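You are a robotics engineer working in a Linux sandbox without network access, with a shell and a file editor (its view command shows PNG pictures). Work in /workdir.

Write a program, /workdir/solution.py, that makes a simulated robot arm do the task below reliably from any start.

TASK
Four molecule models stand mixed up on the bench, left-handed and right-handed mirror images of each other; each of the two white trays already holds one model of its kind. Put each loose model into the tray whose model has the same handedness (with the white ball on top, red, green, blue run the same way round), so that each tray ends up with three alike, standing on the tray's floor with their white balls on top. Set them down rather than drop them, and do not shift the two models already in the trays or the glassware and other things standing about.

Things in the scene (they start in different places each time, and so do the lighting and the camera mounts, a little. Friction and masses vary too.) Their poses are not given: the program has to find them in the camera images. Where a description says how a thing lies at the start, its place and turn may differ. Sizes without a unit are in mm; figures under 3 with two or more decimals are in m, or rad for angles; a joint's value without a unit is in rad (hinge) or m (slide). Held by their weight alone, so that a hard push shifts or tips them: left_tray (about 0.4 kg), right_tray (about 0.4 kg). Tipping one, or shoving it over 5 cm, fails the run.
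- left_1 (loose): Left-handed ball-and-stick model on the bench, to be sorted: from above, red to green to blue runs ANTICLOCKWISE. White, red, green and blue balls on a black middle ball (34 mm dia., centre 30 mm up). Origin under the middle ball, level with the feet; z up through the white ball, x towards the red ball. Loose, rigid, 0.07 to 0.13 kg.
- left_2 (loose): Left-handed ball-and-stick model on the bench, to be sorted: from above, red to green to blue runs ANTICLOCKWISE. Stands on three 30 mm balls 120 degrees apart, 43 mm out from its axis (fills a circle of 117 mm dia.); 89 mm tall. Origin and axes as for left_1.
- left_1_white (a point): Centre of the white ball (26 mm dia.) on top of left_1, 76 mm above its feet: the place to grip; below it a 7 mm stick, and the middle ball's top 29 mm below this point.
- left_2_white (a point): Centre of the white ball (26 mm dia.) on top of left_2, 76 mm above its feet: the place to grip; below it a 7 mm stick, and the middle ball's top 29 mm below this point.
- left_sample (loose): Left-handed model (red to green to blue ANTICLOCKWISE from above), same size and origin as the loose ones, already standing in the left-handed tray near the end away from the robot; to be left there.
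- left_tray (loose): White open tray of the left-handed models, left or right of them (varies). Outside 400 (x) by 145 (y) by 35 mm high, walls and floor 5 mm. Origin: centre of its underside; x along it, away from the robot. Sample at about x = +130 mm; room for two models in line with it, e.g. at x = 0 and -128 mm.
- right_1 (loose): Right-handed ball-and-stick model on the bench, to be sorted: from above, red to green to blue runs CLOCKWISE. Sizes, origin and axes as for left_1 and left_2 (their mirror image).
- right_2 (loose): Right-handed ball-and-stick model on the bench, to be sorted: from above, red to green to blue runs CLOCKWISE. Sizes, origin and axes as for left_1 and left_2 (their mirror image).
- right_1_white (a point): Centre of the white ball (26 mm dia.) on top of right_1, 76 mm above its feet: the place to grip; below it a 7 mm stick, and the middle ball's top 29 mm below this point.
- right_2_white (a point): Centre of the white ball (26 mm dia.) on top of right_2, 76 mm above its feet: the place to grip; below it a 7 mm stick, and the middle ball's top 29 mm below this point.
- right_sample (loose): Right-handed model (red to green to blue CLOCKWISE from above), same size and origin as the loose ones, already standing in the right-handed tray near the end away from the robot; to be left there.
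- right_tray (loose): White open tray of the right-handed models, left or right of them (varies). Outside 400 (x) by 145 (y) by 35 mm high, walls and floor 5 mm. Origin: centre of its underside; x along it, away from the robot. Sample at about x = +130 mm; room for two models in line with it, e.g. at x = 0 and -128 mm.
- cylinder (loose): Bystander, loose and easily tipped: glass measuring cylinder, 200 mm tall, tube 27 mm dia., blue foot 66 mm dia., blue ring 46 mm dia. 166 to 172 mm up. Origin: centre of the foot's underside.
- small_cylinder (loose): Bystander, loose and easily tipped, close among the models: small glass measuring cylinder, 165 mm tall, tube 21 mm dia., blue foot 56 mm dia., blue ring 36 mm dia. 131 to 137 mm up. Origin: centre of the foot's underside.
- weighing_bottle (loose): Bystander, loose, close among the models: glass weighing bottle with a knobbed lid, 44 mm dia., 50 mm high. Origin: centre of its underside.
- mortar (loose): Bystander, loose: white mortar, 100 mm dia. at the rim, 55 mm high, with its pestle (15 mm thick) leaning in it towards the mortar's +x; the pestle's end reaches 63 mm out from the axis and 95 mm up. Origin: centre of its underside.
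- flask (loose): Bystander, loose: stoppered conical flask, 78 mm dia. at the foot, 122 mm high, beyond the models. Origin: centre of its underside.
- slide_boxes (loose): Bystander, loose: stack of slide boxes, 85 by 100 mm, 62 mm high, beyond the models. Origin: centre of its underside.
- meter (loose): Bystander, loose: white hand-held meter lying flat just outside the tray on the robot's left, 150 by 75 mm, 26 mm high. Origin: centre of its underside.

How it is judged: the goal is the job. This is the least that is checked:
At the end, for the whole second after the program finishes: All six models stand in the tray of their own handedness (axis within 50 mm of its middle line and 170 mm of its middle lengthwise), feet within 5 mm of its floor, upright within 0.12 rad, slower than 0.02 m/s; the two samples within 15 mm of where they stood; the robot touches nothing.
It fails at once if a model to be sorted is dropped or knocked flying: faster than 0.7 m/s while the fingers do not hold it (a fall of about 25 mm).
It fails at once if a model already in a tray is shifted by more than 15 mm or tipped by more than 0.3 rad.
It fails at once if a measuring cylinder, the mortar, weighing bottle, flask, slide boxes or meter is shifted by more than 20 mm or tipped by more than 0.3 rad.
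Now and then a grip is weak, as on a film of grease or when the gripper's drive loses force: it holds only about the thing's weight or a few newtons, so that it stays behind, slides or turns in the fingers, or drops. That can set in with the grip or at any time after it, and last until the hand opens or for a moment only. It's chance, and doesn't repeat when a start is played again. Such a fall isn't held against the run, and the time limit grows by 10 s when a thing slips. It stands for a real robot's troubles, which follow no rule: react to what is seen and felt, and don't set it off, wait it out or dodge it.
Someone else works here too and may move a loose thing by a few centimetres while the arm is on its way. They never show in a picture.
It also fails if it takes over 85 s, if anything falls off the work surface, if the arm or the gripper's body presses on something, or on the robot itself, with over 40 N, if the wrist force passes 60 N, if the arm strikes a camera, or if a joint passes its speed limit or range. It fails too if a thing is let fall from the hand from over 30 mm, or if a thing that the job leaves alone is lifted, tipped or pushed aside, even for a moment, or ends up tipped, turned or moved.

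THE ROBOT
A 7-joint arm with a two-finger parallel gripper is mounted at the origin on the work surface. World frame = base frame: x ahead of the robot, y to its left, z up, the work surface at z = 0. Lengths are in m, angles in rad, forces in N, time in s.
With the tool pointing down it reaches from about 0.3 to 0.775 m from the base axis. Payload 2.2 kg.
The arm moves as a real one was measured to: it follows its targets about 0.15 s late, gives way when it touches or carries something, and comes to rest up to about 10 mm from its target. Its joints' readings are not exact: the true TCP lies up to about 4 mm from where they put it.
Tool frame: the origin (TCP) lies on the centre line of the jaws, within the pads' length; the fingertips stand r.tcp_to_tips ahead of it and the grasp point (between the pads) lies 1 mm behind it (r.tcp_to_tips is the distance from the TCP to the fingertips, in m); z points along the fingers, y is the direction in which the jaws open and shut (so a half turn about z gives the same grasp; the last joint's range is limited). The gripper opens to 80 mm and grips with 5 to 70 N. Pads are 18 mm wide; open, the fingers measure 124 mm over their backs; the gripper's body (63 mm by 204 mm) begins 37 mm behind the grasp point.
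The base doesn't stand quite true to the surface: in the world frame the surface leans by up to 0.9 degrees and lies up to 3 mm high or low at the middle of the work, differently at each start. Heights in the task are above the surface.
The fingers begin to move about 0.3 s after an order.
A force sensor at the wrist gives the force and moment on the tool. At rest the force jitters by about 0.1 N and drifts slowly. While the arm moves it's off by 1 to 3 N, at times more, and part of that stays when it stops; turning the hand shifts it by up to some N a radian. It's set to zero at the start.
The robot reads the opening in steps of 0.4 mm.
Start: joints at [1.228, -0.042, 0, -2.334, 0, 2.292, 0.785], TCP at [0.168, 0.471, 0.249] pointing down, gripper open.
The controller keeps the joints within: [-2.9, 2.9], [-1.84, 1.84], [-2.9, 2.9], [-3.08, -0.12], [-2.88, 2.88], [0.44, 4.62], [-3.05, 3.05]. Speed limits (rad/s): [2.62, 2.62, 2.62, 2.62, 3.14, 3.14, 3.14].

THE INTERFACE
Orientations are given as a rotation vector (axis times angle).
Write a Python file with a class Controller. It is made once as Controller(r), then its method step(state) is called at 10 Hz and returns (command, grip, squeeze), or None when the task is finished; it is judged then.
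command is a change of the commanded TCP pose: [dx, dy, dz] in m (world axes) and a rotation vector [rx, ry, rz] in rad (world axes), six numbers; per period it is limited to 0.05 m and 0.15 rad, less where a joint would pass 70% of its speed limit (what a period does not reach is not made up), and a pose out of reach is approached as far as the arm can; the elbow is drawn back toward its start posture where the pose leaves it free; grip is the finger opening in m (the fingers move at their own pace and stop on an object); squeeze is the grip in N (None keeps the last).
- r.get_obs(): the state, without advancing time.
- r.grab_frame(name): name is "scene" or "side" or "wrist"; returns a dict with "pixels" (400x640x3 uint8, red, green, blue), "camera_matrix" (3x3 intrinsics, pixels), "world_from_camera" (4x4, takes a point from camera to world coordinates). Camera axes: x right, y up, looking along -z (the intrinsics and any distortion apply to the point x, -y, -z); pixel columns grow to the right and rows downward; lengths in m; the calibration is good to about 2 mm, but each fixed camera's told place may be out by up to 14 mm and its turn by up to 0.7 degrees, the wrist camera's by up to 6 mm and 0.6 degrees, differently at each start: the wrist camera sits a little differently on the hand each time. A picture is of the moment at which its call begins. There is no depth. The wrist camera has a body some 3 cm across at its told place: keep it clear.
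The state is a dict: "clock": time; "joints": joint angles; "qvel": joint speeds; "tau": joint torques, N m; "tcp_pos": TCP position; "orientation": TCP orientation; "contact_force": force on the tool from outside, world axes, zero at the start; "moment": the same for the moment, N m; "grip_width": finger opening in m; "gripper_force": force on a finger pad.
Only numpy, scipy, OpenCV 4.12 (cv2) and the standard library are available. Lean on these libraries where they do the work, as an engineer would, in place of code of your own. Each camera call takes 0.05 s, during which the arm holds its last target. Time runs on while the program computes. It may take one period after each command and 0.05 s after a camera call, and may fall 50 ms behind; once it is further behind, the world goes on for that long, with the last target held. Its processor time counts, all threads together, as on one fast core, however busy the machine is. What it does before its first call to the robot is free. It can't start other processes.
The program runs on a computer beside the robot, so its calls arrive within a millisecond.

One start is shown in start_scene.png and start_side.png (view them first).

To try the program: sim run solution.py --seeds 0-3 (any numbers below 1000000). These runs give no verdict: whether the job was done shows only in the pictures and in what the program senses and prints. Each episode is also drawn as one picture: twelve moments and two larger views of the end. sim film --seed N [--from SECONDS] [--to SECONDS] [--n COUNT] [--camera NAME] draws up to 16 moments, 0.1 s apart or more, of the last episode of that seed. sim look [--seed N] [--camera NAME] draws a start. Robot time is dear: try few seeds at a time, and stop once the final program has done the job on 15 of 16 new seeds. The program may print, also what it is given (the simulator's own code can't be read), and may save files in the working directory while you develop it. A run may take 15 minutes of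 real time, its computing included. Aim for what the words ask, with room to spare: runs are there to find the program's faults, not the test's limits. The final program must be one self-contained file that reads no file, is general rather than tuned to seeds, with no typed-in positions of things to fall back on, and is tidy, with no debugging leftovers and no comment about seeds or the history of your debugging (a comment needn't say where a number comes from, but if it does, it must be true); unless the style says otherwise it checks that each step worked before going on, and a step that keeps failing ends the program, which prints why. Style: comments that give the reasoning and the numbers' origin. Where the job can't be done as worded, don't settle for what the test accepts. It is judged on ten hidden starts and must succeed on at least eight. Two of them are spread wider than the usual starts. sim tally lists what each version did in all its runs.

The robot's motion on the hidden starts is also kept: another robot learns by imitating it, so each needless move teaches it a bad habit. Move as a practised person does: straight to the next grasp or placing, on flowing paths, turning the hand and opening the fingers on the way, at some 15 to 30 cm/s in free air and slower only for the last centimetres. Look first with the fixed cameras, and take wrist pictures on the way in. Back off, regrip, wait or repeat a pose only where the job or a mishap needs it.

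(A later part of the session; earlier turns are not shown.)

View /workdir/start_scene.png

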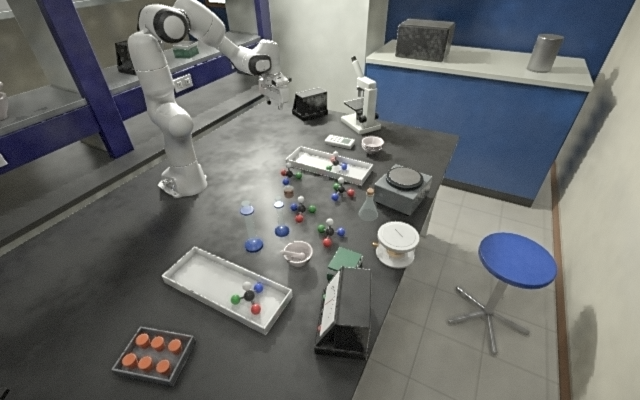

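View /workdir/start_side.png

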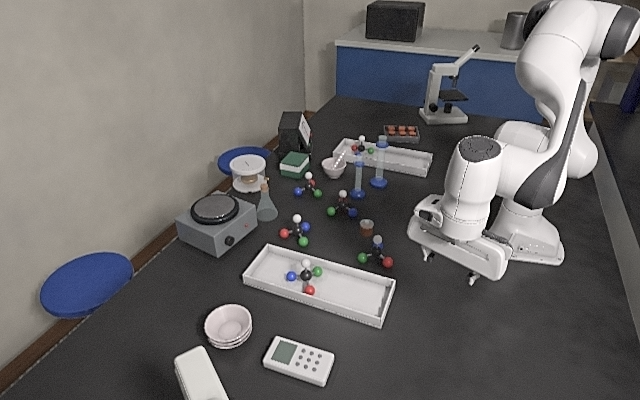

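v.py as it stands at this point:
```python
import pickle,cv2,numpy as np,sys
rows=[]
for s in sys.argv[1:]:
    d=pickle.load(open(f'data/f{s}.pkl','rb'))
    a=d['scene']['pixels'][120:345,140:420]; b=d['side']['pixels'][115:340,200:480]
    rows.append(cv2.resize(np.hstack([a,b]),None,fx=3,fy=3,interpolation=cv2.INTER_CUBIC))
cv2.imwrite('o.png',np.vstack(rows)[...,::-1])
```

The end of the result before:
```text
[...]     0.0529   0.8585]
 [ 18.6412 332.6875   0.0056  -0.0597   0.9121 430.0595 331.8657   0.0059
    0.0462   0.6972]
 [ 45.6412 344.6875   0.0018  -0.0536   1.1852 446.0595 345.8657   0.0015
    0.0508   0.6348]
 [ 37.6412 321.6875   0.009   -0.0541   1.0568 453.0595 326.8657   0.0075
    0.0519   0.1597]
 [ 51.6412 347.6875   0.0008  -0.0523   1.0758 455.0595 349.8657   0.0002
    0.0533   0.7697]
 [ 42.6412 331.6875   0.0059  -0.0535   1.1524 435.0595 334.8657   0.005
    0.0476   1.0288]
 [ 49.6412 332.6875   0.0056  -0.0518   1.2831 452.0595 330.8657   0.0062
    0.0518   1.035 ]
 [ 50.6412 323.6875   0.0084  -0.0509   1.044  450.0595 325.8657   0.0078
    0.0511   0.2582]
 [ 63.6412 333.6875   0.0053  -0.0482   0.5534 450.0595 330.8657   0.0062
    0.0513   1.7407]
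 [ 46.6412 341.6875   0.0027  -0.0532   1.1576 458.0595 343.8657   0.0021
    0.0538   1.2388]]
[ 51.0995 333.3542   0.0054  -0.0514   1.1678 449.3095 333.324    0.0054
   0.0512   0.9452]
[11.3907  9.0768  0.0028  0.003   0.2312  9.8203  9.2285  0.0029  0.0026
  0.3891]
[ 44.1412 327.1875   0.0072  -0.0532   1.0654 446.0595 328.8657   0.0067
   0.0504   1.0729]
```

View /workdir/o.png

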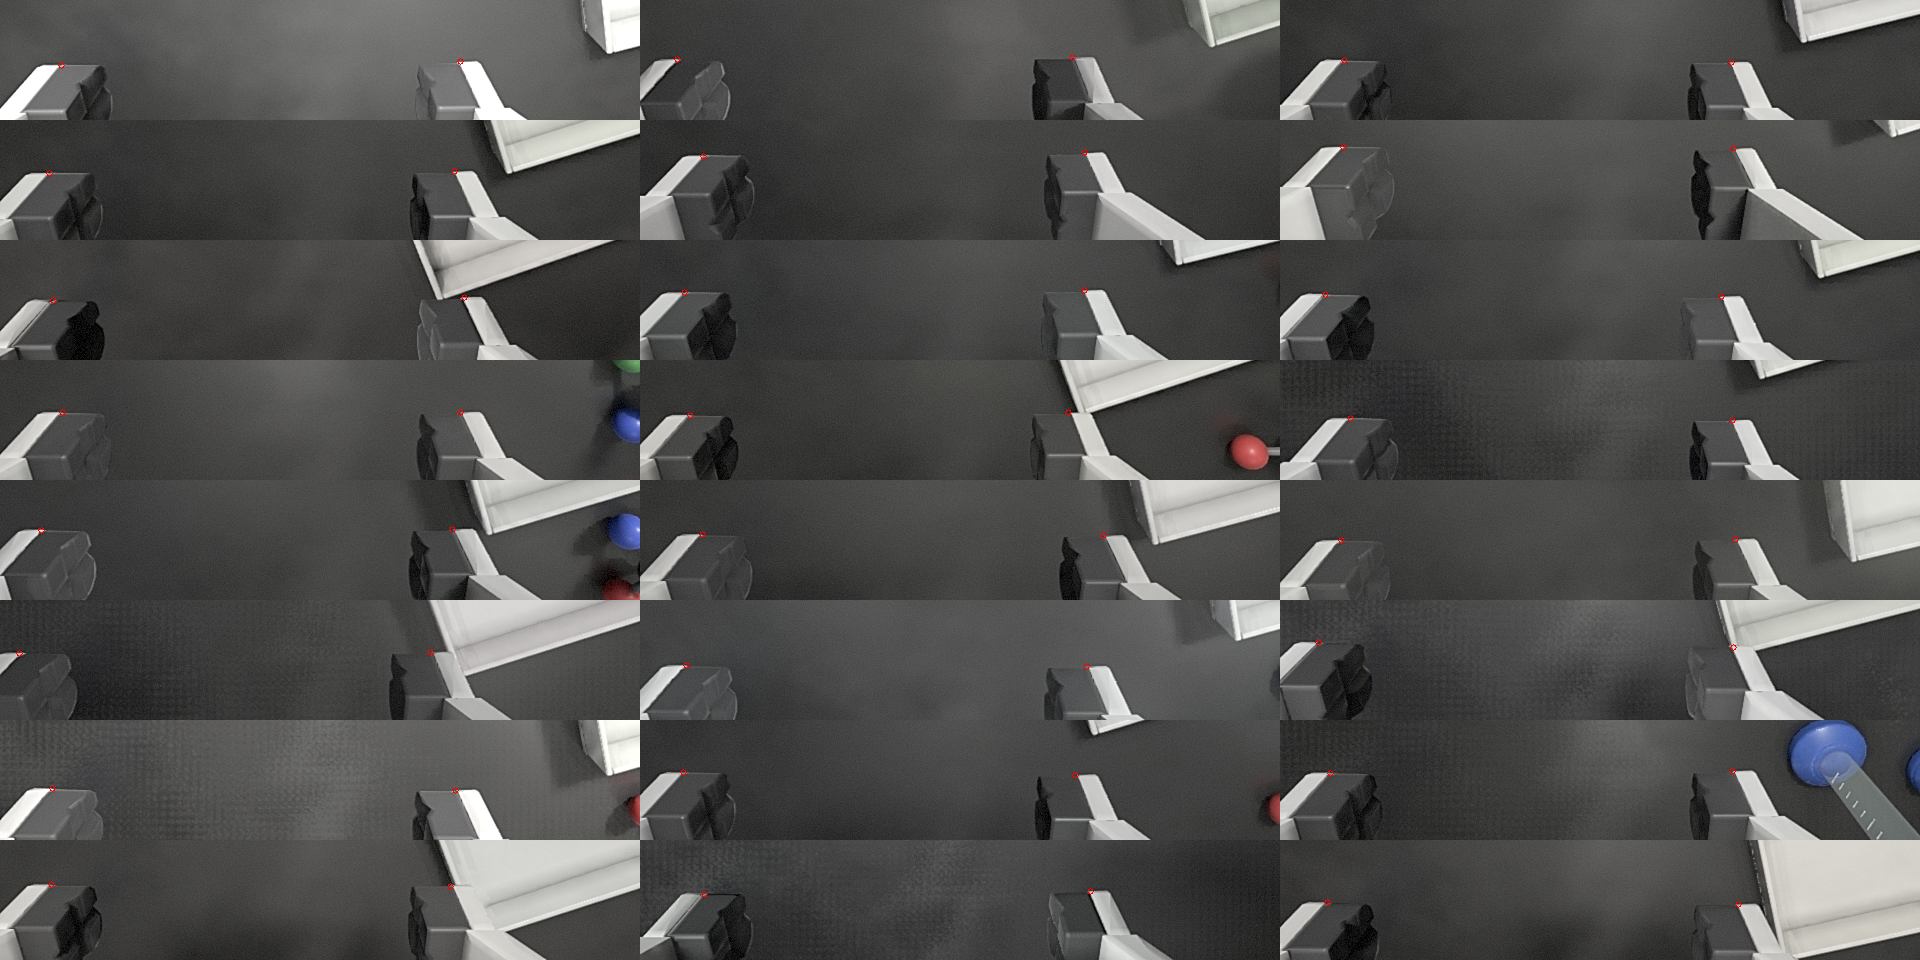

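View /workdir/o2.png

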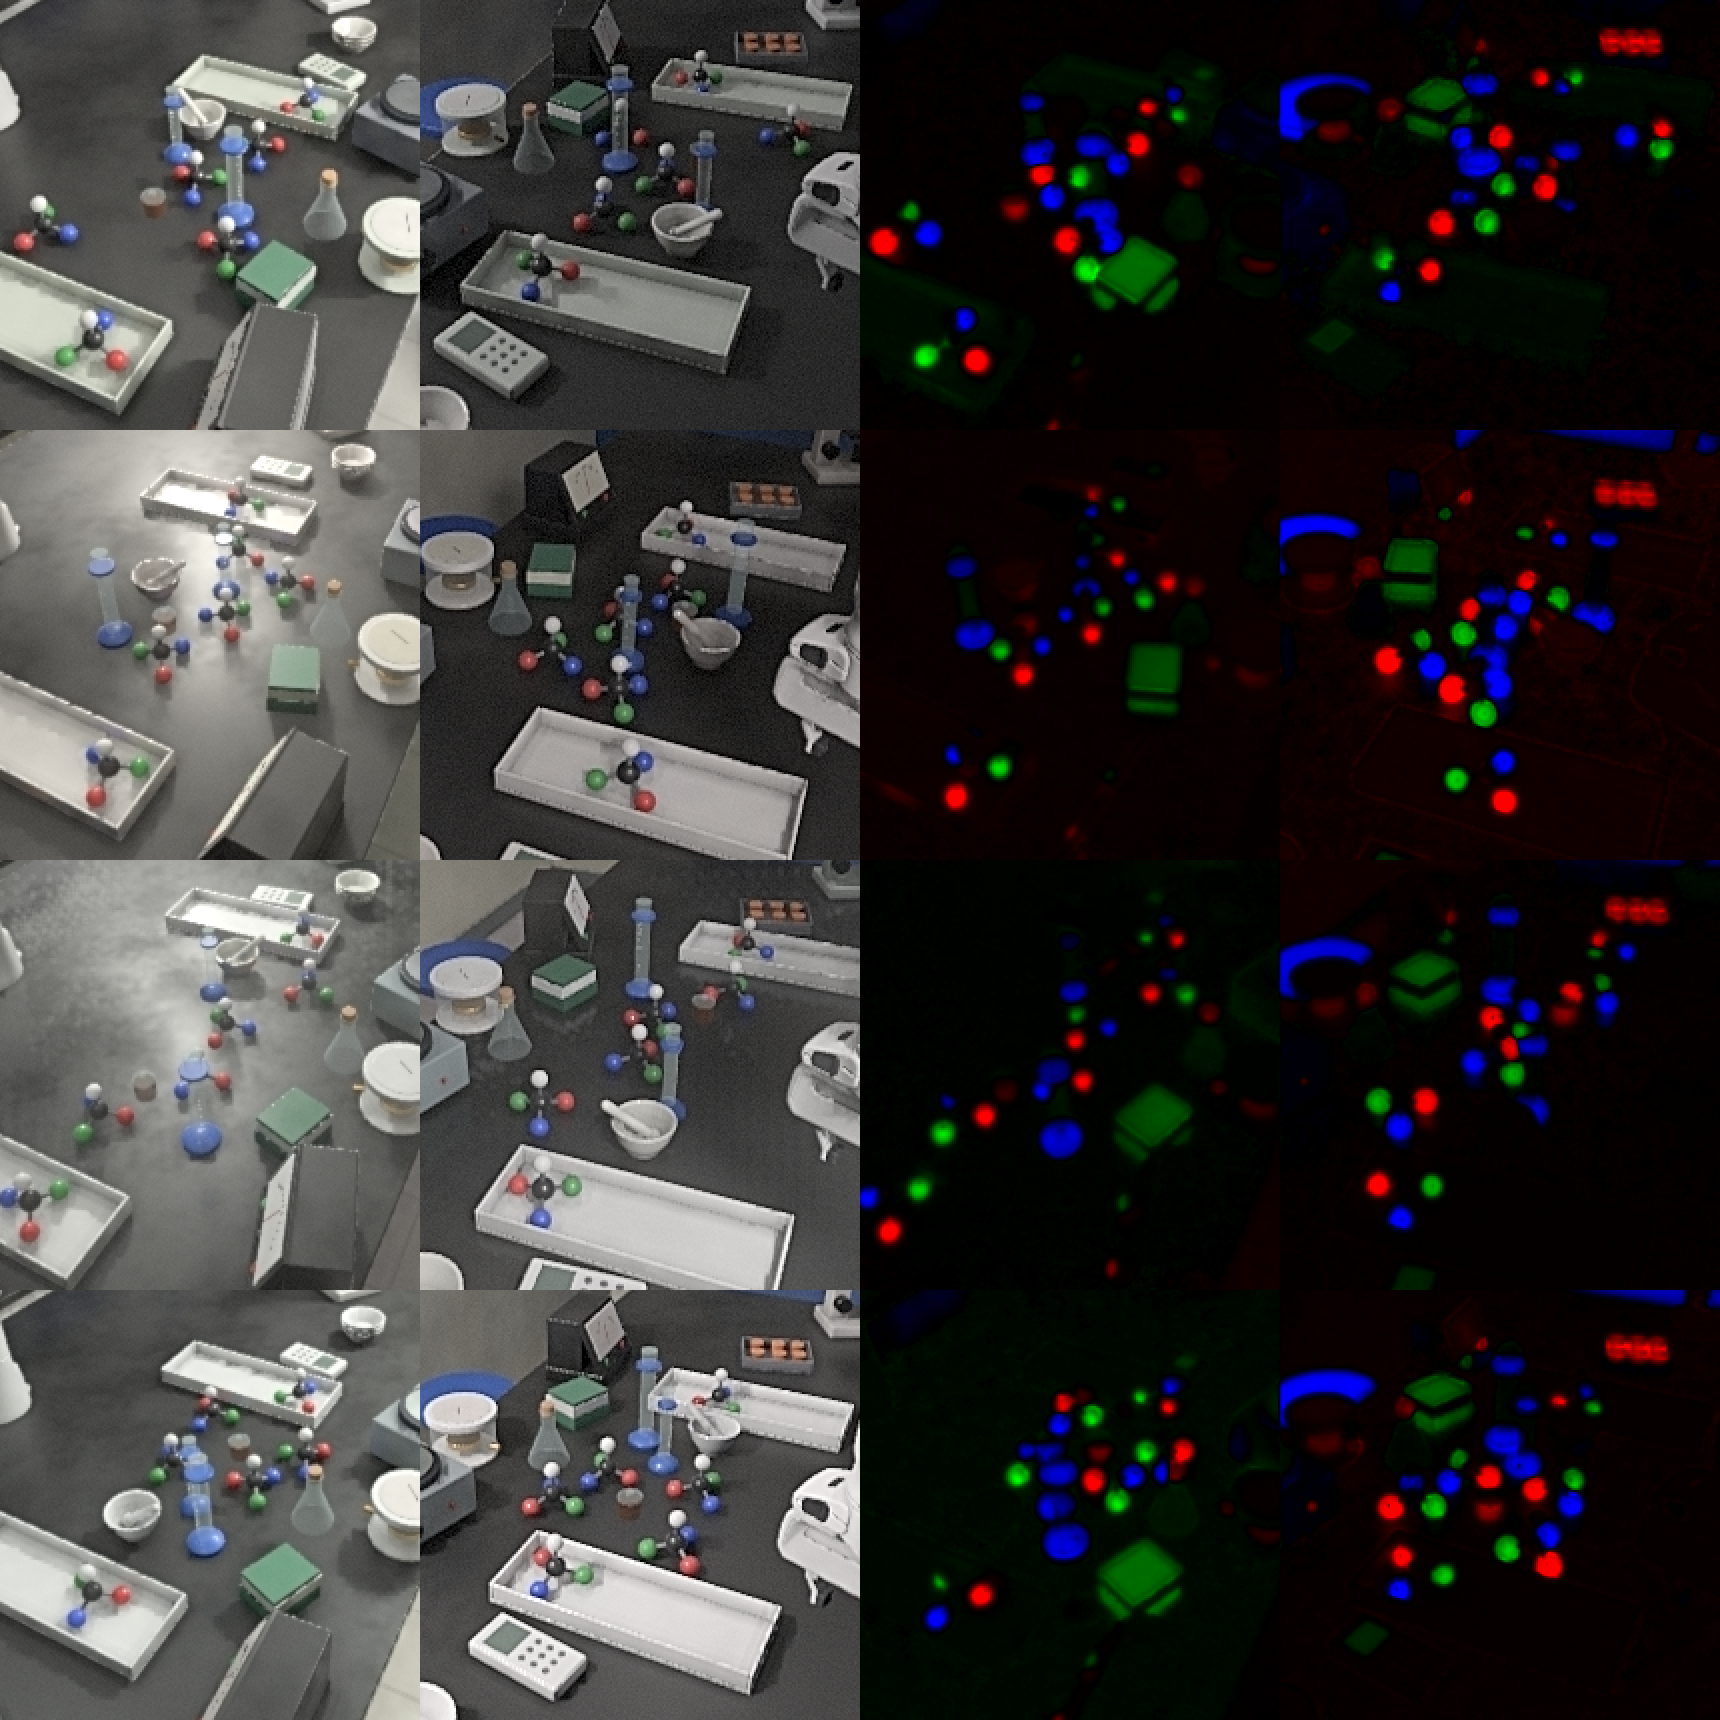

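```bash
cd /workdir; cat > p1.py <<'E'
"""Sort four ball-and-stick models into the trays of their own handedness.

The two fixed cameras give a first map, good to a centimetre or two. The wrist
camera, calibrated against the fingertips, sharpens that map while the arm
travels and notices things that have been moved. Each model is gripped from
above by its white ball, carried over the low clutter and round or over the
tall glassware, and lowered until the wrist feels the tray's floor.

Units are m, rad, N and s. A hand pose is (x, y, z, yaw): the tool points down
and yaw is the heading of its x axis, the side that carries the wrist camera.
"""
from dataclasses import dataclass
from itertools import combinations, permutations, product

import cv2
import numpy as np
from scipy.optimize import least_squares
from scipy.spatial.transform import Rotation

cv2.setNumThreads(1)  # processor time is charged for all threads together

# Sizes from the task description.
RED, GREEN, BLUE = range(3)
LEFT, RIGHT = 1, -1  # sense of red -> green -> blue seen from above
FOOT_RADIUS, FOOT_REACH = 0.015, 0.043
FOOT_SPACING = FOOT_REACH * np.sqrt(3)
MODEL_RADIUS = FOOT_REACH + FOOT_RADIUS
BLACK_HEIGHT, WHITE_HEIGHT, WHITE_DIAMETER = 0.030, 0.076, 0.026
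TRAY_HALF = np.array([0.200, 0.0725])
TRAY_HEIGHT, TRAY_WALL = 0.035, 0.005
SAMPLE_X, SLOTS_X = 0.130, (0.0, -0.128)
# Cylinders: foot radius, ring radius, ring height, overall height.
CYLINDERS = ((0.033, 0.023, 0.169, 0.200), (0.028, 0.018, 0.134, 0.165))
FLASK_HEIGHT = 0.122
BODY_HALF, BODY_ABOVE_TCP = np.array([0.0315, 0.102]), 0.038

# Estimated from pictures.
STOPPER_RADIUS, STOPPER_HEIGHT = 0.014, 0.112
CYLINDER_FOOT_EDGE = 0.005  # height of the outline of a cylinder's foot
# Tool-frame corner where a finger's white metal meets its dark pad, y counted
# from the pad's face: the mean over 24 wrist pictures with different mounts.
FINGER_CORNER = np.array([0.0054, 0.0111, 0.008])

# Top-view raster for the fixed cameras. It covers all the arm can reach ahead
# of it, at about the size of one of their pixels on the bench.
CELL = 0.003
MAP_ORIGIN, MAP_SHAPE = np.array([0.15, -0.66]), (250, 440)


# ---------------------------------------------------------------- geometry

def turned(xy, angle):
    """Plane vectors (..., 2) turned anticlockwise; broadcasts over angle."""
    xy = np.asarray(xy, float)
    c, s = np.cos(angle), np.sin(angle)
    return np.stack([c * xy[..., 0] - s * xy[..., 1],
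                     s * xy[..., 0] + c * xy[..., 1]], -1)


def length(v):
    return np.linalg.norm(v, axis=-1)


def unit(v):
    return v / length(v)[..., None]


def heading(v):
    return np.arctan2(v[..., 1], v[..., 0])


def at_height(xy, z):
    return np.concatenate([xy, np.broadcast_to(z, xy.shape[:-1])[..., None]], -1)


def grid(*axes):
    """Every combination of the given values, one per row."""
    return np.stack(np.meshgrid(*axes, indexing="ij"), -1).reshape(-1, len(axes))


def foot_offsets(yaw, hand):
    """Red, green and blue ball relative to the axis of an upright model."""
    return turned([FOOT_REACH, 0.0], yaw + hand * 2 * np.pi / 3 * np.arange(3))


def pointing_down(yaw):
    return Rotation.from_euler("xz", [np.pi, yaw])


@dataclass(eq=False)
class Thing:
    xy: np.ndarray
    yaw: float = 0.0
    z: float = 0.0  # height of its underside
    seen: bool = False  # by the wrist camera


@dataclass(eq=False)
class Model(Thing):
    hand: int = LEFT

    def feet(self):
        return at_height(self.xy + foot_offsets(self.yaw, self.hand), self.z + FOOT_RADIUS)


@dataclass(eq=False)
class Glass(Thing):
    """Glassware tall enough to meet the gripper's body, taken as a post."""
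    radius: float = 0.0
    height: float = 0.0
    foot_radius: float = 0.0  # of the blue foot; the flask has none


@dataclass(eq=False)
class Tray(Thing):
    sample: Model = None

    def local(self, xy):
        return turned(xy - self.xy, -self.yaw)

    def holds(self, model):
        return bool(np.all(np.abs(self.local(model.xy)) < TRAY_HALF))


class View:
    """One picture with its camera, in OpenCV's axes (y down, z ahead)."""

    def __init__(self, frame, shift=(0.0, 0.0, 0.0)):
        pose = np.asarray(frame["world_from_camera"], float)
        self.K = np.asarray(frame["camera_matrix"], float)
        self.R = pose[:3, :3] * [1, -1, -1]
        self.eye = pose[:3, 3] + self.R @ shift
        rgb = cv2.GaussianBlur(frame["pixels"].astype(np.float32), (0, 0), 0.7)
        # Most of any picture is grey, so the median colour is the light's tint.
        sparse = rgb[::8, ::8].reshape(-1, 3) + 1
        tint = np.median(sparse / sparse.mean(1, keepdims=True), axis=0)
        self.rgb = [plane / t for plane, t in zip(cv2.split(rgb), tint)]
        # Ratios and logarithms make both measures independent of the exposure;
        # the added counts keep the noise of dark pixels down.
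        self.colour = [(self.rgb[k] - np.maximum(self.rgb[k - 1], self.rgb[k - 2]))
                       / (self.rgb[k] + 20) for k in (RED, GREEN, BLUE)]
        self.brightness = np.log(sum(self.rgb) / 3 + 10)

    def project(self, points):
        p = (points - self.eye) @ (self.R @ self.K.T)
        return p[..., :2] / np.maximum(p[..., 2:], 1e-3)

    def rays(self, pixels):
        return unit(at_height(pixels, 1.0) @ np.linalg.inv(self.K).T @ self.R.T)

    def on_plane(self, rays, z):
        return self.eye[:2] + rays[..., :2] * (z - self.eye[2]) / rays[..., 2:]

    def inside(self, pixels, border):
        size = np.array(self.brightness.shape[::-1])
        return np.all((pixels >= border) & (pixels < size - border), -1)

    def sample(self, image, points):
        """Values of an image at a 2-D array of world points."""
        return cv2.remap(image, self.project(points).astype(np.float32), None,
                         cv2.INTER_LINEAR, borderMode=cv2.BORDER_REPLICATE)

    def top_view(self, image, z):
        """An image laid onto the raster at height z (rows x, columns y)."""
        raster = np.column_stack([[0, CELL, 0], [CELL, 0, 0], np.r_[MAP_ORIGIN, z] - self.eye])
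        return cv2.warpPerspective(image, self.K @ self.R.T @ raster, MAP_SHAPE[::-1],
                                   flags=cv2.INTER_LINEAR | cv2.WARP_INVERSE_MAP)


# ------------------------------------------------- survey by fixed cameras

def disc_response(top, radius, surround=1.0):
    """Mean within a disc less the mean of a band round it, at every cell."""
    n = int((radius + 0.018) / CELL)
    r = CELL * np.hypot(*np.mgrid[-n:n + 1, -n:n + 1])
    disc, band = r <= radius, (r > radius + 0.008) & (r <= n * CELL)
    kernel = disc / disc.sum() - surround * band / band.sum()
    return cv2.filter2D(top, -1, kernel.astype(np.float32))


def peak(score):
    _, best, _, (column, row) = cv2.minMaxLoc(score)
    return best, MAP_ORIGIN + CELL * np.array([row, column])


def blank(score, xy, radius, value=0.0):
    row, column = np.round((xy - MAP_ORIGIN) / CELL)
    return cv2.circle(score, (int(column), int(row)), round(radius / CELL), value, -1)


def coloured(view, colour):
    """0 for grey to 1 for clearly coloured; glare leaves a ball only about 0.15."""
    return np.clip((view.colour[colour] - 0.03) / 0.15, 0, 1)


def align(views):
    """Shift both cameras half-way so that they agree on where the balls are."""
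    a, b = (cv2.merge([disc_response(v.top_view(coloured(v, k), FOOT_RADIUS), 0.012).clip(0)
                       for k in (RED, GREEN, BLUE)]) for v in views)
    n = round(0.05 / CELL)  # 14 mm and 0.7 degrees come to some 25 mm a camera
    _, _, _, (column, row) = cv2.minMaxLoc(cv2.matchTemplate(a, b[n:-n, n:-n], cv2.TM_CCORR))
    offset = CELL * np.array([row - n, column - n])
    views[0].eye[:2] -= offset / 2
    views[1].eye[:2] += offset / 2


def find_models(views, count):
    """The best-fitting upright models, each ball being used only once."""
    balls = []
    for k in (RED, GREEN, BLUE):
        a, b = (disc_response(v.top_view(coloured(v, k), FOOT_RADIUS), 0.012).clip(0)
                for v in views)
        # A ball is often hidden from one camera, so the better view counts most.
        balls.append(0.7 * np.maximum(a, b) + 0.3 * np.minimum(a, b))
    # White over black tells a real axis from a chance triangle of neighbours' feet.
    axis = sum(cv2.blur(v.top_view(v.brightness, WHITE_HEIGHT)
                        - v.top_view(v.brightness, BLACK_HEIGHT), (5, 5)).clip(-0.8, 0.8)
               for v in views) * 0.4
    n = round(FOOT_REACH / CELL) + 1
    rows, columns = MAP_SHAPE
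    models = []
    for _ in range(count):
        padded = [np.pad(np.sqrt(b), n) for b in balls]  # the root favours all three present
        best, model = 1.9, None  # two clear balls alone score less than this
        for hand, yaw in product((LEFT, RIGHT), np.radians(np.arange(0, 360, 8))):
            cells = n + np.round(foot_offsets(yaw, hand) / CELL).astype(int)
            score, xy = peak(sum((p[i:i + rows, j:j + columns]
                                  for p, (i, j) in zip(padded, cells)), axis))
            if score > best:
                best, model = score, Model(xy, yaw, hand=hand)
        if model is None:
            break
        model.score = best #DEV
        models.append(model)
        blank(axis, model.xy, 0.07, -9.0)
        for ball_map, foot in zip(balls, model.feet()):
            blank(ball_map, foot[:2], 0.025)
    return models


def find_cylinders(views, models):
    """Both measuring cylinders, each by its blue foot and the blue ring above it."""
    scores = [np.zeros(MAP_SHAPE, np.float32) for _ in CYLINDERS]
    for view in views:
        blue = coloured(view, BLUE)
        for score, (foot, ring, ring_height, _) in zip(scores, CYLINDERS):
            for radius, z in ((foot, CYLINDER_FOOT_EDGE), (ring, ring_height)):
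                score += np.sqrt(disc_response(view.top_view(blue, z), radius, 0.6).clip(0))
    for score, model in product(scores, models):
        blank(score, model.xy, MODEL_RADIUS + 0.01)
    # Either pattern half fits the other cylinder: take the better pairing.
    pairings = []
    for first, second in ((0, 1), (1, 0)):
        found = {first: peak(scores[first])}
        found[second] = peak(blank(scores[second].copy(), found[first][1], 0.05))
        pairings.append([found[0], found[1]])
    best = max(pairings, key=lambda pair: pair[0][0] + pair[1][0])
    print('cyl', [round(b[0],2) for b in best], [round(peak(blank(blank(s.copy(),best[0][1],.05),best[1][1],.05))[0],2) for s in scores]) #DEV
    return [Glass(xy, radius=ring, height=height, foot_radius=foot)
            for (score, xy), (foot, ring, _, height) in zip(best, CYLINDERS) if score > 1.5]


def find_flask(views):
    """The flask, by its cork: orange at stopper height from both cameras."""
    score = np.ones(MAP_SHAPE, np.float32)
    for view in views:
        r, g, b = view.rgb
        orange = np.clip((np.minimum(r - g, g - b) / (r + 20) - 0.03) / 0.07, 0, 1)
        score *= 0.05 + disc_response(view.top_view(orange, STOPPER_HEIGHT), STOPPER_RADIUS).clip(0)
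    best, xy = peak(score)
    print('flask', round(best,2), xy, round(peak(blank(score,xy,.05))[0],2)) #DEV
    return [Glass(xy, radius=STOPPER_RADIUS, height=FLASK_HEIGHT)] if best > 0.02 else []


def fit_tray(view, tray, reach, swing):
    """Slide and turn a tray's outline onto its white-on-dark edges.

    Searches +-reach and +-swing about the sample's place, coarse to fine.
    Returns the centre, the yaw and the share of the outline that has an edge.
    """
    points, normals = [], []
    for axis, sign in product((0, 1), (-1, 1)):
        normal = sign * np.eye(2)[axis]
        # The outline is a wall's foot where its outer face shows, else its rim.
        face_shows = tray.local(view.eye[:2]) @ normal > TRAY_HALF[axis]
        for s in np.linspace(-0.92, 0.92, 24 if axis else 10):
            xy = (normal + s * np.eye(2)[1 - axis]) * TRAY_HALF - [SAMPLE_X, 0]
            points.append([*xy, tray.z + (0.0 if face_shows else TRAY_HEIGHT)])
            normals.append(normal)
    points, normals = np.array(points), np.array(normals)

    def outline(poses, outward):
        xy = turned(points[:, :2] + outward * normals, poses[:, 2:]) + poses[:, None, :2]
        return at_height(xy, points[:, 2])

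    pose = np.r_[tray.xy + turned([SAMPLE_X, 0], tray.yaw), tray.yaw]
    visible = view.inside(view.project(outline(pose[None], 0)[0]), 15)
    if visible.sum() < 20:
        return tray.xy, tray.yaw, 0.0
    points, normals = points[visible], normals[visible]
    lever = SAMPLE_X + TRAY_HALF[0]
    for step in (0.005, 0.002, 0.001):
        shifts = step * np.arange(-round(reach / step), round(reach / step) + 1)
        n = round(swing * lever / step)
        moves = grid(shifts, shifts, step / lever * np.arange(-n, n + 1))
        probe = max(0.8 * step, 0.002)
        edge = np.tanh(view.sample(view.brightness, outline(pose + moves, -probe))
                       - view.sample(view.brightness, outline(pose + moves, probe))).clip(0)
        # The slight pull keeps the tray's place lengthwise when no end is in view.
        best = np.argmax(edge.mean(1) - 1.0 * length(moves[:, :2]))
        pose, reach, swing = pose + moves[best], 1.5 * step, 2 * step / lever
    return pose[:2] - turned([SAMPLE_X, 0], pose[2]), pose[2], np.mean(edge[best] > 0.2)


def survey(views):
    """Models, trays and tall glassware, or None if the count does not add up."""
    align(views)
    models = sorted(find_models(views, 6), key=lambda m: m.xy[1])
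    if len(models) < 6 or models[0].hand == models[-1].hand:
        return None
    trays = []
    for sample in (models[0], models[-1]):  # the trays flank the loose models
        sample.z = TRAY_WALL
        tray = Tray(sample.xy - [SAMPLE_X, 0], sample=sample)
        nearer = min(views, key=lambda v: length(v.eye[:2] - tray.xy))
        tray.xy, tray.yaw, support = fit_tray(nearer, tray, 0.03, 0.4)
        print('tray', tray.xy, tray.yaw, support, tray.local(sample.xy)) #DEV
        if support < 0.4:
            return None
        trays.append(tray)
    cylinders = find_cylinders(views, models)
    if len(cylinders) < len(CYLINDERS):
        return None
    return models, trays, cylinders + find_flask(views)

E
cat > ts.py <<'E'
import pickle,sys,time,os
exec(open('solution.py' if len(sys.argv)>3 else 'p1.py').read())
np.set_printoptions(precision=3,suppress=True)
ims=[]
for s in range(int(sys.argv[1]),int(sys.argv[2])):
    d=pickle.load(open(f'data/f{s}.pkl','rb')); t=time.process_time()
    V=[View(d[n]) for n in('scene','side')]; o=survey(V)
    if o is None: print(s,'FAIL'); continue
    M,T,G=o
    print('==',s,round(time.process_time()-t,2),[(m.hand,round(getattr(m,'score',0),1)) for m in M],'SUM',sum(m.hand for m in M),[round(float(min(length(m.xy-g.xy) for m in M)),3) for g in G])
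    row=[]
    for v,n,(x0,y0) in zip(V,('scene','side'),((150,120),(215,115))):
        im=cv2.resize(d[n]['pixels'][y0:y0+220,x0:x0+245],None,fx=2,fy=2,interpolation=cv2.INTER_CUBIC)
        P=lambda p:tuple(np.round((v.project(np.array(p))-[x0,y0])*2+.5).astype(int).tolist())
        for m in M:
            for k,f in enumerate(m.feet()): cv2.line(im,P([*m.xy,m.z+.076]),P(f),[255*(k==i) for i in range(3)],1)
        for g in G: cv2.line(im,P([*g.xy,0]),P([*g.xy,g.height]),(255,255,0),1)
        for t in T: cv2.polylines(im,[np.array([P([*(t.xy+turned(TRAY_HALF*c,t.yaw)),.035]) for c in((1,1),(1,-1),(-1,-1),(-1,1))])],True,(255,0,255))
        row.append(im)
    ims.append(np.hstack(row))
for k in range(len(ims)//8): cv2.imwrite(f'o{k}.png',np.vstack([np.hstack(ims[i:i+2]) for i in range(8*k,8*k+8,2)])[...,::-1])
E
python3 ts.py 0 24
```

View /workdir/o0.png

```text
tray [ 0.44  -0.407] 0.015151515151515152 0.7794117647058824 [ 0.136 -0.006]
tray [0.544 0.314] -0.01818181818181818 0.9117647058823529 [ 0.104 -0.009]
cyl [3.53, 3.54] [1.84, 2.29]
flask 0.33 [0.786 0.081] 0.04
== 0 0.34 [(1, 3.3), (-1, 2.9), (1, 3.0), (1, 2.7), (-1, 2.9), (-1, 2.6)] SUM 0 [0.161, 0.155, 0.183]
tray [ 0.488 -0.384] 0.0303030303030303 1.0 [ 0.112 -0.   ]
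tray [0.527 0.335] 0.045454545454545456 0.9558823529411765 [ 0.105 -0.013]
cyl [3.42, 3.01] [2.23, 2.26]
flask 0.48 [0.801 0.03 ] 0.05
== 1 0.3 [(-1, 3.2), (-1, 2.8), (1, 2.6), (-1, 2.9), (1, 2.8), (1, 3.3)] SUM 0 [0.102, 0.115, 0.206]
tray [ 0.502 -0.406] -0.00606060606060606 0.9558823529411765 [0.122 0.005]
tray [0.501 0.351] -0.0393939393939394 1.0 [0.095 0.022]
cyl [3.51, 3.46] [2.05, 1.9]
flask 0.53 [0.81  0.099] 0.04
== 2 0.29 [(-1, 3.2), (-1, 2.7), (1, 2.9), (1, 2.9), (-1, 2.9), (1, 3.0)] SUM 0 [0.133, 0.118, 0.13]
tray [ 0.441 -0.424] 0.03636363636363637 0.8529411764705882 [0.102 0.003]
tray [0.479 0.337] 0.015151515151515152 0.9705882352941176 [0.103 0.   ]
cyl [3.58, 3.49] [1.63, 1.79]
flask 0.31 [0.762 0.096] 0.05
== 3 0.29 [(-1, 3.1), (-1, 2.9), (-1, 2.8), (1, 3.0), (1, 2.8), (1, 2.8)] SUM 0 [0.116, 0.117, 0.217]
tray [ 0.425 -0.381] 0.04242424242424242 0.6323529411764706 [ 0.139 -0.   ]
tray [0.43  0.454] 0.06060606060606061 1.0 [ 0.128 -0.003]
cyl [3.42, 3.36] [1.71, 2.12]
flask 0.35 [0.789 0.105] 0.04
== 4 0.3 [(-1, 3.1), (-1, 3.0), (1, 2.8), (1, 3.0), (-1, 2.9), (1, 3.2)] SUM 0 [0.114, 0.085, 0.143]
tray [ 0.431 -0.408] -0.021212121212121213 1.0 [0.124 0.012]
tray [0.561 0.339] 0.045454545454545456 0.9705882352941176 [ 0.099 -0.002]
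cyl [3.52, 3.43] [1.81, 1.94]
flask 0.42 [0.798 0.102] 0.04
== 5 0.3 [(1, 3.1), (-1, 2.9), (1, 2.9), (-1, 3.0), (1, 2.9), (-1, 2.9)] SUM 0 [0.124, 0.13, 0.169]
tray [ 0.485 -0.374] 0.0 0.5735294117647058 [0.13  0.002]
tray [0.345 0.376] 0.05454545454545454 0.6176470588235294 [0.096 0.003]
cyl [3.65, 2.72] [1.7, 1.59]
flask 0.46 [0.795 0.084] 0.05
== 6 0.3 [(1, 3.3), (-1, 3.1), (1, 3.1), (-1, 3.1), (1, 2.9), (-1, 3.1)] SUM 0 [0.125, 0.105, 0.142]
tray [ 0.47  -0.347] -4.336808689942018e-19 0.5735294117647058 [ 0.097 -0.001]
tray [0.51  0.356] -0.048484848484848485 0.9852941176470589 [ 0.132 -0.002]
cyl [3.63, 3.43] [1.65, 1.88]
flask 0.38 [0.822 0.087] 0.04
== 7 0.29 [(1, 3.3), (-1, 2.9), (1, 2.9), (-1, 2.9), (1, 3.0), (-1, 2.9)] SUM 0 [0.157, 0.105, 0.206]
tray [ 0.469 -0.443] -0.021212121212121213 0.6470588235294118 [ 0.104 -0.002]
tray [0.487 0.332] 0.00303030303030303 0.6764705882352942 [0.095 0.001]
cyl [3.68, 3.43] [1.29, 1.47]
flask 0.34 [0.777 0.06 ] 0.05
== 8 0.3 [(1, 3.1), (-1, 2.8), (-1, 3.0), (1, 3.1), (1, 2.8), (-1, 3.3)] SUM 0 [0.205, 0.098, 0.126]
tray [ 0.479 -0.366] -0.0393939393939394 0.8235294117647058 [ 0.106 -0.011]
tray [0.517 0.422] -0.015151515151515152 0.8529411764705882 [ 0.098 -0.   ]
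cyl [3.49, 3.6] [1.69, 2.51]
flask 0.41 [0.804 0.168] 0.04
== 9 0.29 [(-1, 3.2), (-1, 2.8), (1, 3.1), (-1, 2.9), (1, 2.9), (1, 3.1)] SUM 0 [0.12, 0.103, 0.167]
tray [ 0.518 -0.4  ] -0.018181818181818184 0.5588235294117647 [ 0.1  -0.01]
tray [0.424 0.378] 0.045454545454545456 1.0 [0.123 0.012]
cyl [3.63, 3.59] [1.78, 1.71]
flask 0.24 [0.75  0.033] 0.05
== 10 0.29 [(1, 3.3), (1, 3.0), (-1, 3.1), (1, 2.9), (-1, 3.0), (-1, 2.8)] SUM 0 [0.106, 0.144, 0.238]
tray [ 0.446 -0.388] -0.051515151515151514 0.9852941176470589 [0.1 0. ]
tray [0.462 0.376] 0.024242424242424246 1.0 [ 0.123 -0.001]
cyl [3.5, 3.41] [2.51, 2.07]
flask 0.57 [0.741 0.135] 0.04
== 11 0.29 [(1, 3.1), (-1, 2.8), (-1, 2.9), (1, 3.0), (1, 2.9), (-1, 3.3)] SUM 0 [0.119, 0.141, 0.138]
tray [ 0.543 -0.327] -0.021212121212121213 1.0 [0.135 0.   ]
tray [0.469 0.34 ] 0.03636363636363636 0.9852941176470589 [ 0.127 -0.015]
cyl [3.56, 3.54] [1.53, 1.96]
flask 0.39 [0.789 0.114] 0.04
== 12 0.29 [(-1, 2.9), (-1, 3.0), (-1, 2.9), (1, 2.8), (1, 2.9), (1, 3.1)] SUM 0 [0.117, 0.115, 0.178]
tray [ 0.423 -0.339] 0.0 0.6176470588235294 [0.123 0.003]
tray [0.471 0.324] 0.00303030303030303 1.0 [ 0.132 -0.009]
cyl [3.55, 3.46] [2.29, 2.15]
flask 0.43 [0.78  0.015] 0.04
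== 13 0.29 [(1, 3.2), (-1, 2.8), (1, 2.8), (1, 2.9), (-1, 3.0), (-1, 3.3)] SUM 0 [0.148, 0.103, 0.126]
tray [ 0.477 -0.412] 0.07272727272727272 0.7941176470588235 [0.126 0.004]
tray [0.523 0.293] -0.03333333333333333 0.9852941176470589 [0.095 0.007]
cyl [3.48, 3.49] [1.81, 1.72]
flask 0.48 [0.795 0.141] 0.04
== 14 0.3 [(1, 3.1), (1, 2.9), (1, 3.0), (-1, 2.9), (-1, 3.0), (-1, 3.2)] SUM 0 [0.134, 0.09, 0.236]
tray [ 0.443 -0.342] 0.030303030303030304 0.5882352941176471 [ 0.112 -0.006]
tray [0.362 0.334] 0.04242424242424243 0.5735294117647058 [ 0.118 -0.006]
cyl [3.42, 3.43] [2.18, 2.1]
flask 0.45 [0.792 0.144] 0.05
== 15 0.3 [(1, 3.3), (1, 3.0), (-1, 2.8), (1, 2.9), (-1, 2.9), (-1, 3.2)] SUM 0 [0.103, 0.113, 0.127]
tray [ 0.498 -0.401] -0.01818181818181818 1.0 [0.132 0.004]
tray [0.558 0.333] 0.006060606060606061 0.9852941176470589 [0.111 0.005]
cyl [3.42, 3.42] [2.58, 1.84]
flask 0.43 [0.831 0.111] 0.05
== 16 0.31 [(1, 3.1), (1, 2.9), (1, 2.9), (-1, 2.9), (-1, 2.9), (-1, 3.2)] SUM 0 [0.171, 0.097, 0.202]
tray [ 0.39  -0.356] 0.012121212121212121 0.5588235294117647 [0.126 0.   ]
tray [0.438 0.343] -0.021212121212121213 0.9705882352941176 [0.117 0.002]
cyl [3.57, 3.31] [1.67, 1.97]
flask 0.55 [0.738 0.051] 0.05
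== 17 0.3 [(-1, 2.8), (1, 3.0), (-1, 2.9), (-1, 3.0), (1, 3.0), (1, 3.1)] SUM 0 [0.152, 0.093, 0.113]
tray [ 0.529 -0.28 ] -0.03333333333333333 1.0 [0.097 0.016]
tray [0.559 0.327] 0.01818181818181818 1.0 [0.098 0.005]
cyl [3.47, 3.47] [1.81, 2.21]
flask 0.51 [0.78 0.12] 0.05
== 18 0.29 [(1, 3.1), (-1, 2.9), (-1, 2.8), (1, 2.9), (1, 2.8), (-1, 2.8)] SUM 0 [0.19, 0.121, 0.246]
tray [ 0.5   -0.387] -0.0393939393939394 0.9705882352941176 [ 0.13  -0.001]
tray [0.444 0.394] 0.02121212121212121 1.0 [ 0.132 -0.004]
cyl [3.66, 3.51] [2.07, 1.78]
flask 0.48 [0.819 0.138] 0.04
== 19 0.29 [(1, 3.2), (1, 2.9), (1, 2.6), (-1, 3.1), (-1, 3.0), (-1, 3.2)] SUM 0 [0.135, 0.118, 0.116]
tray [ 0.449 -0.378] -0.05757575757575758 1.0 [ 0.112 -0.   ]
tray [0.487 0.428] 0.045454545454545456 0.6764705882352942 [ 0.119 -0.004]
cyl [3.52, 3.44] [1.57, 1.91]
flask 0.52 [0.75  0.066] 0.05
== 20 0.29 [(1, 3.0), (-1, 2.8), (1, 2.8), (1, 2.8), (-1, 2.8), (-1, 3.1)] SUM 0 [0.279, 0.166, 0.182]
tray [ 0.448 -0.365] -0.05757575757575758 0.35294117647058826 [ 0.125 -0.   ]
21 FAIL
tray [ 0.379 -0.413] -0.00606060606060606 0.5588235294117647 [ 0.125 -0.   ]
tray [0.432 0.429] 0.06363636363636363 0.9705882352941176 [ 0.132 -0.002]
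cyl [3.52, 3.05] [1.63, 1.79]
flask 0.42 [0.804 0.105] 0.04
== 22 0.3 [(1, 3.2), (-1, 3.0), (1, 2.6), (-1, 3.1), (1, 3.0), (-1, 3.2)] SUM 0 [0.135, 0.136, 0.204]
tray [ 0.45  -0.427] 0.06060606060606061 0.6617647058823529 [0.105 0.007]
tray [0.454 0.273] -0.03333333333333334 1.0 [ 0.134 -0.008]
cyl [3.33, 3.41] [1.61, 2.05]
flask 0.32 [0.777 0.045] 0.04
== 23 0.29 [(-1, 3.0), (1, 3.0), (-1, 3.1), (-1, 2.8), (1, 3.0), (1, 3.2)] SUM 0 [0.147, 0.121, 0.126]
```

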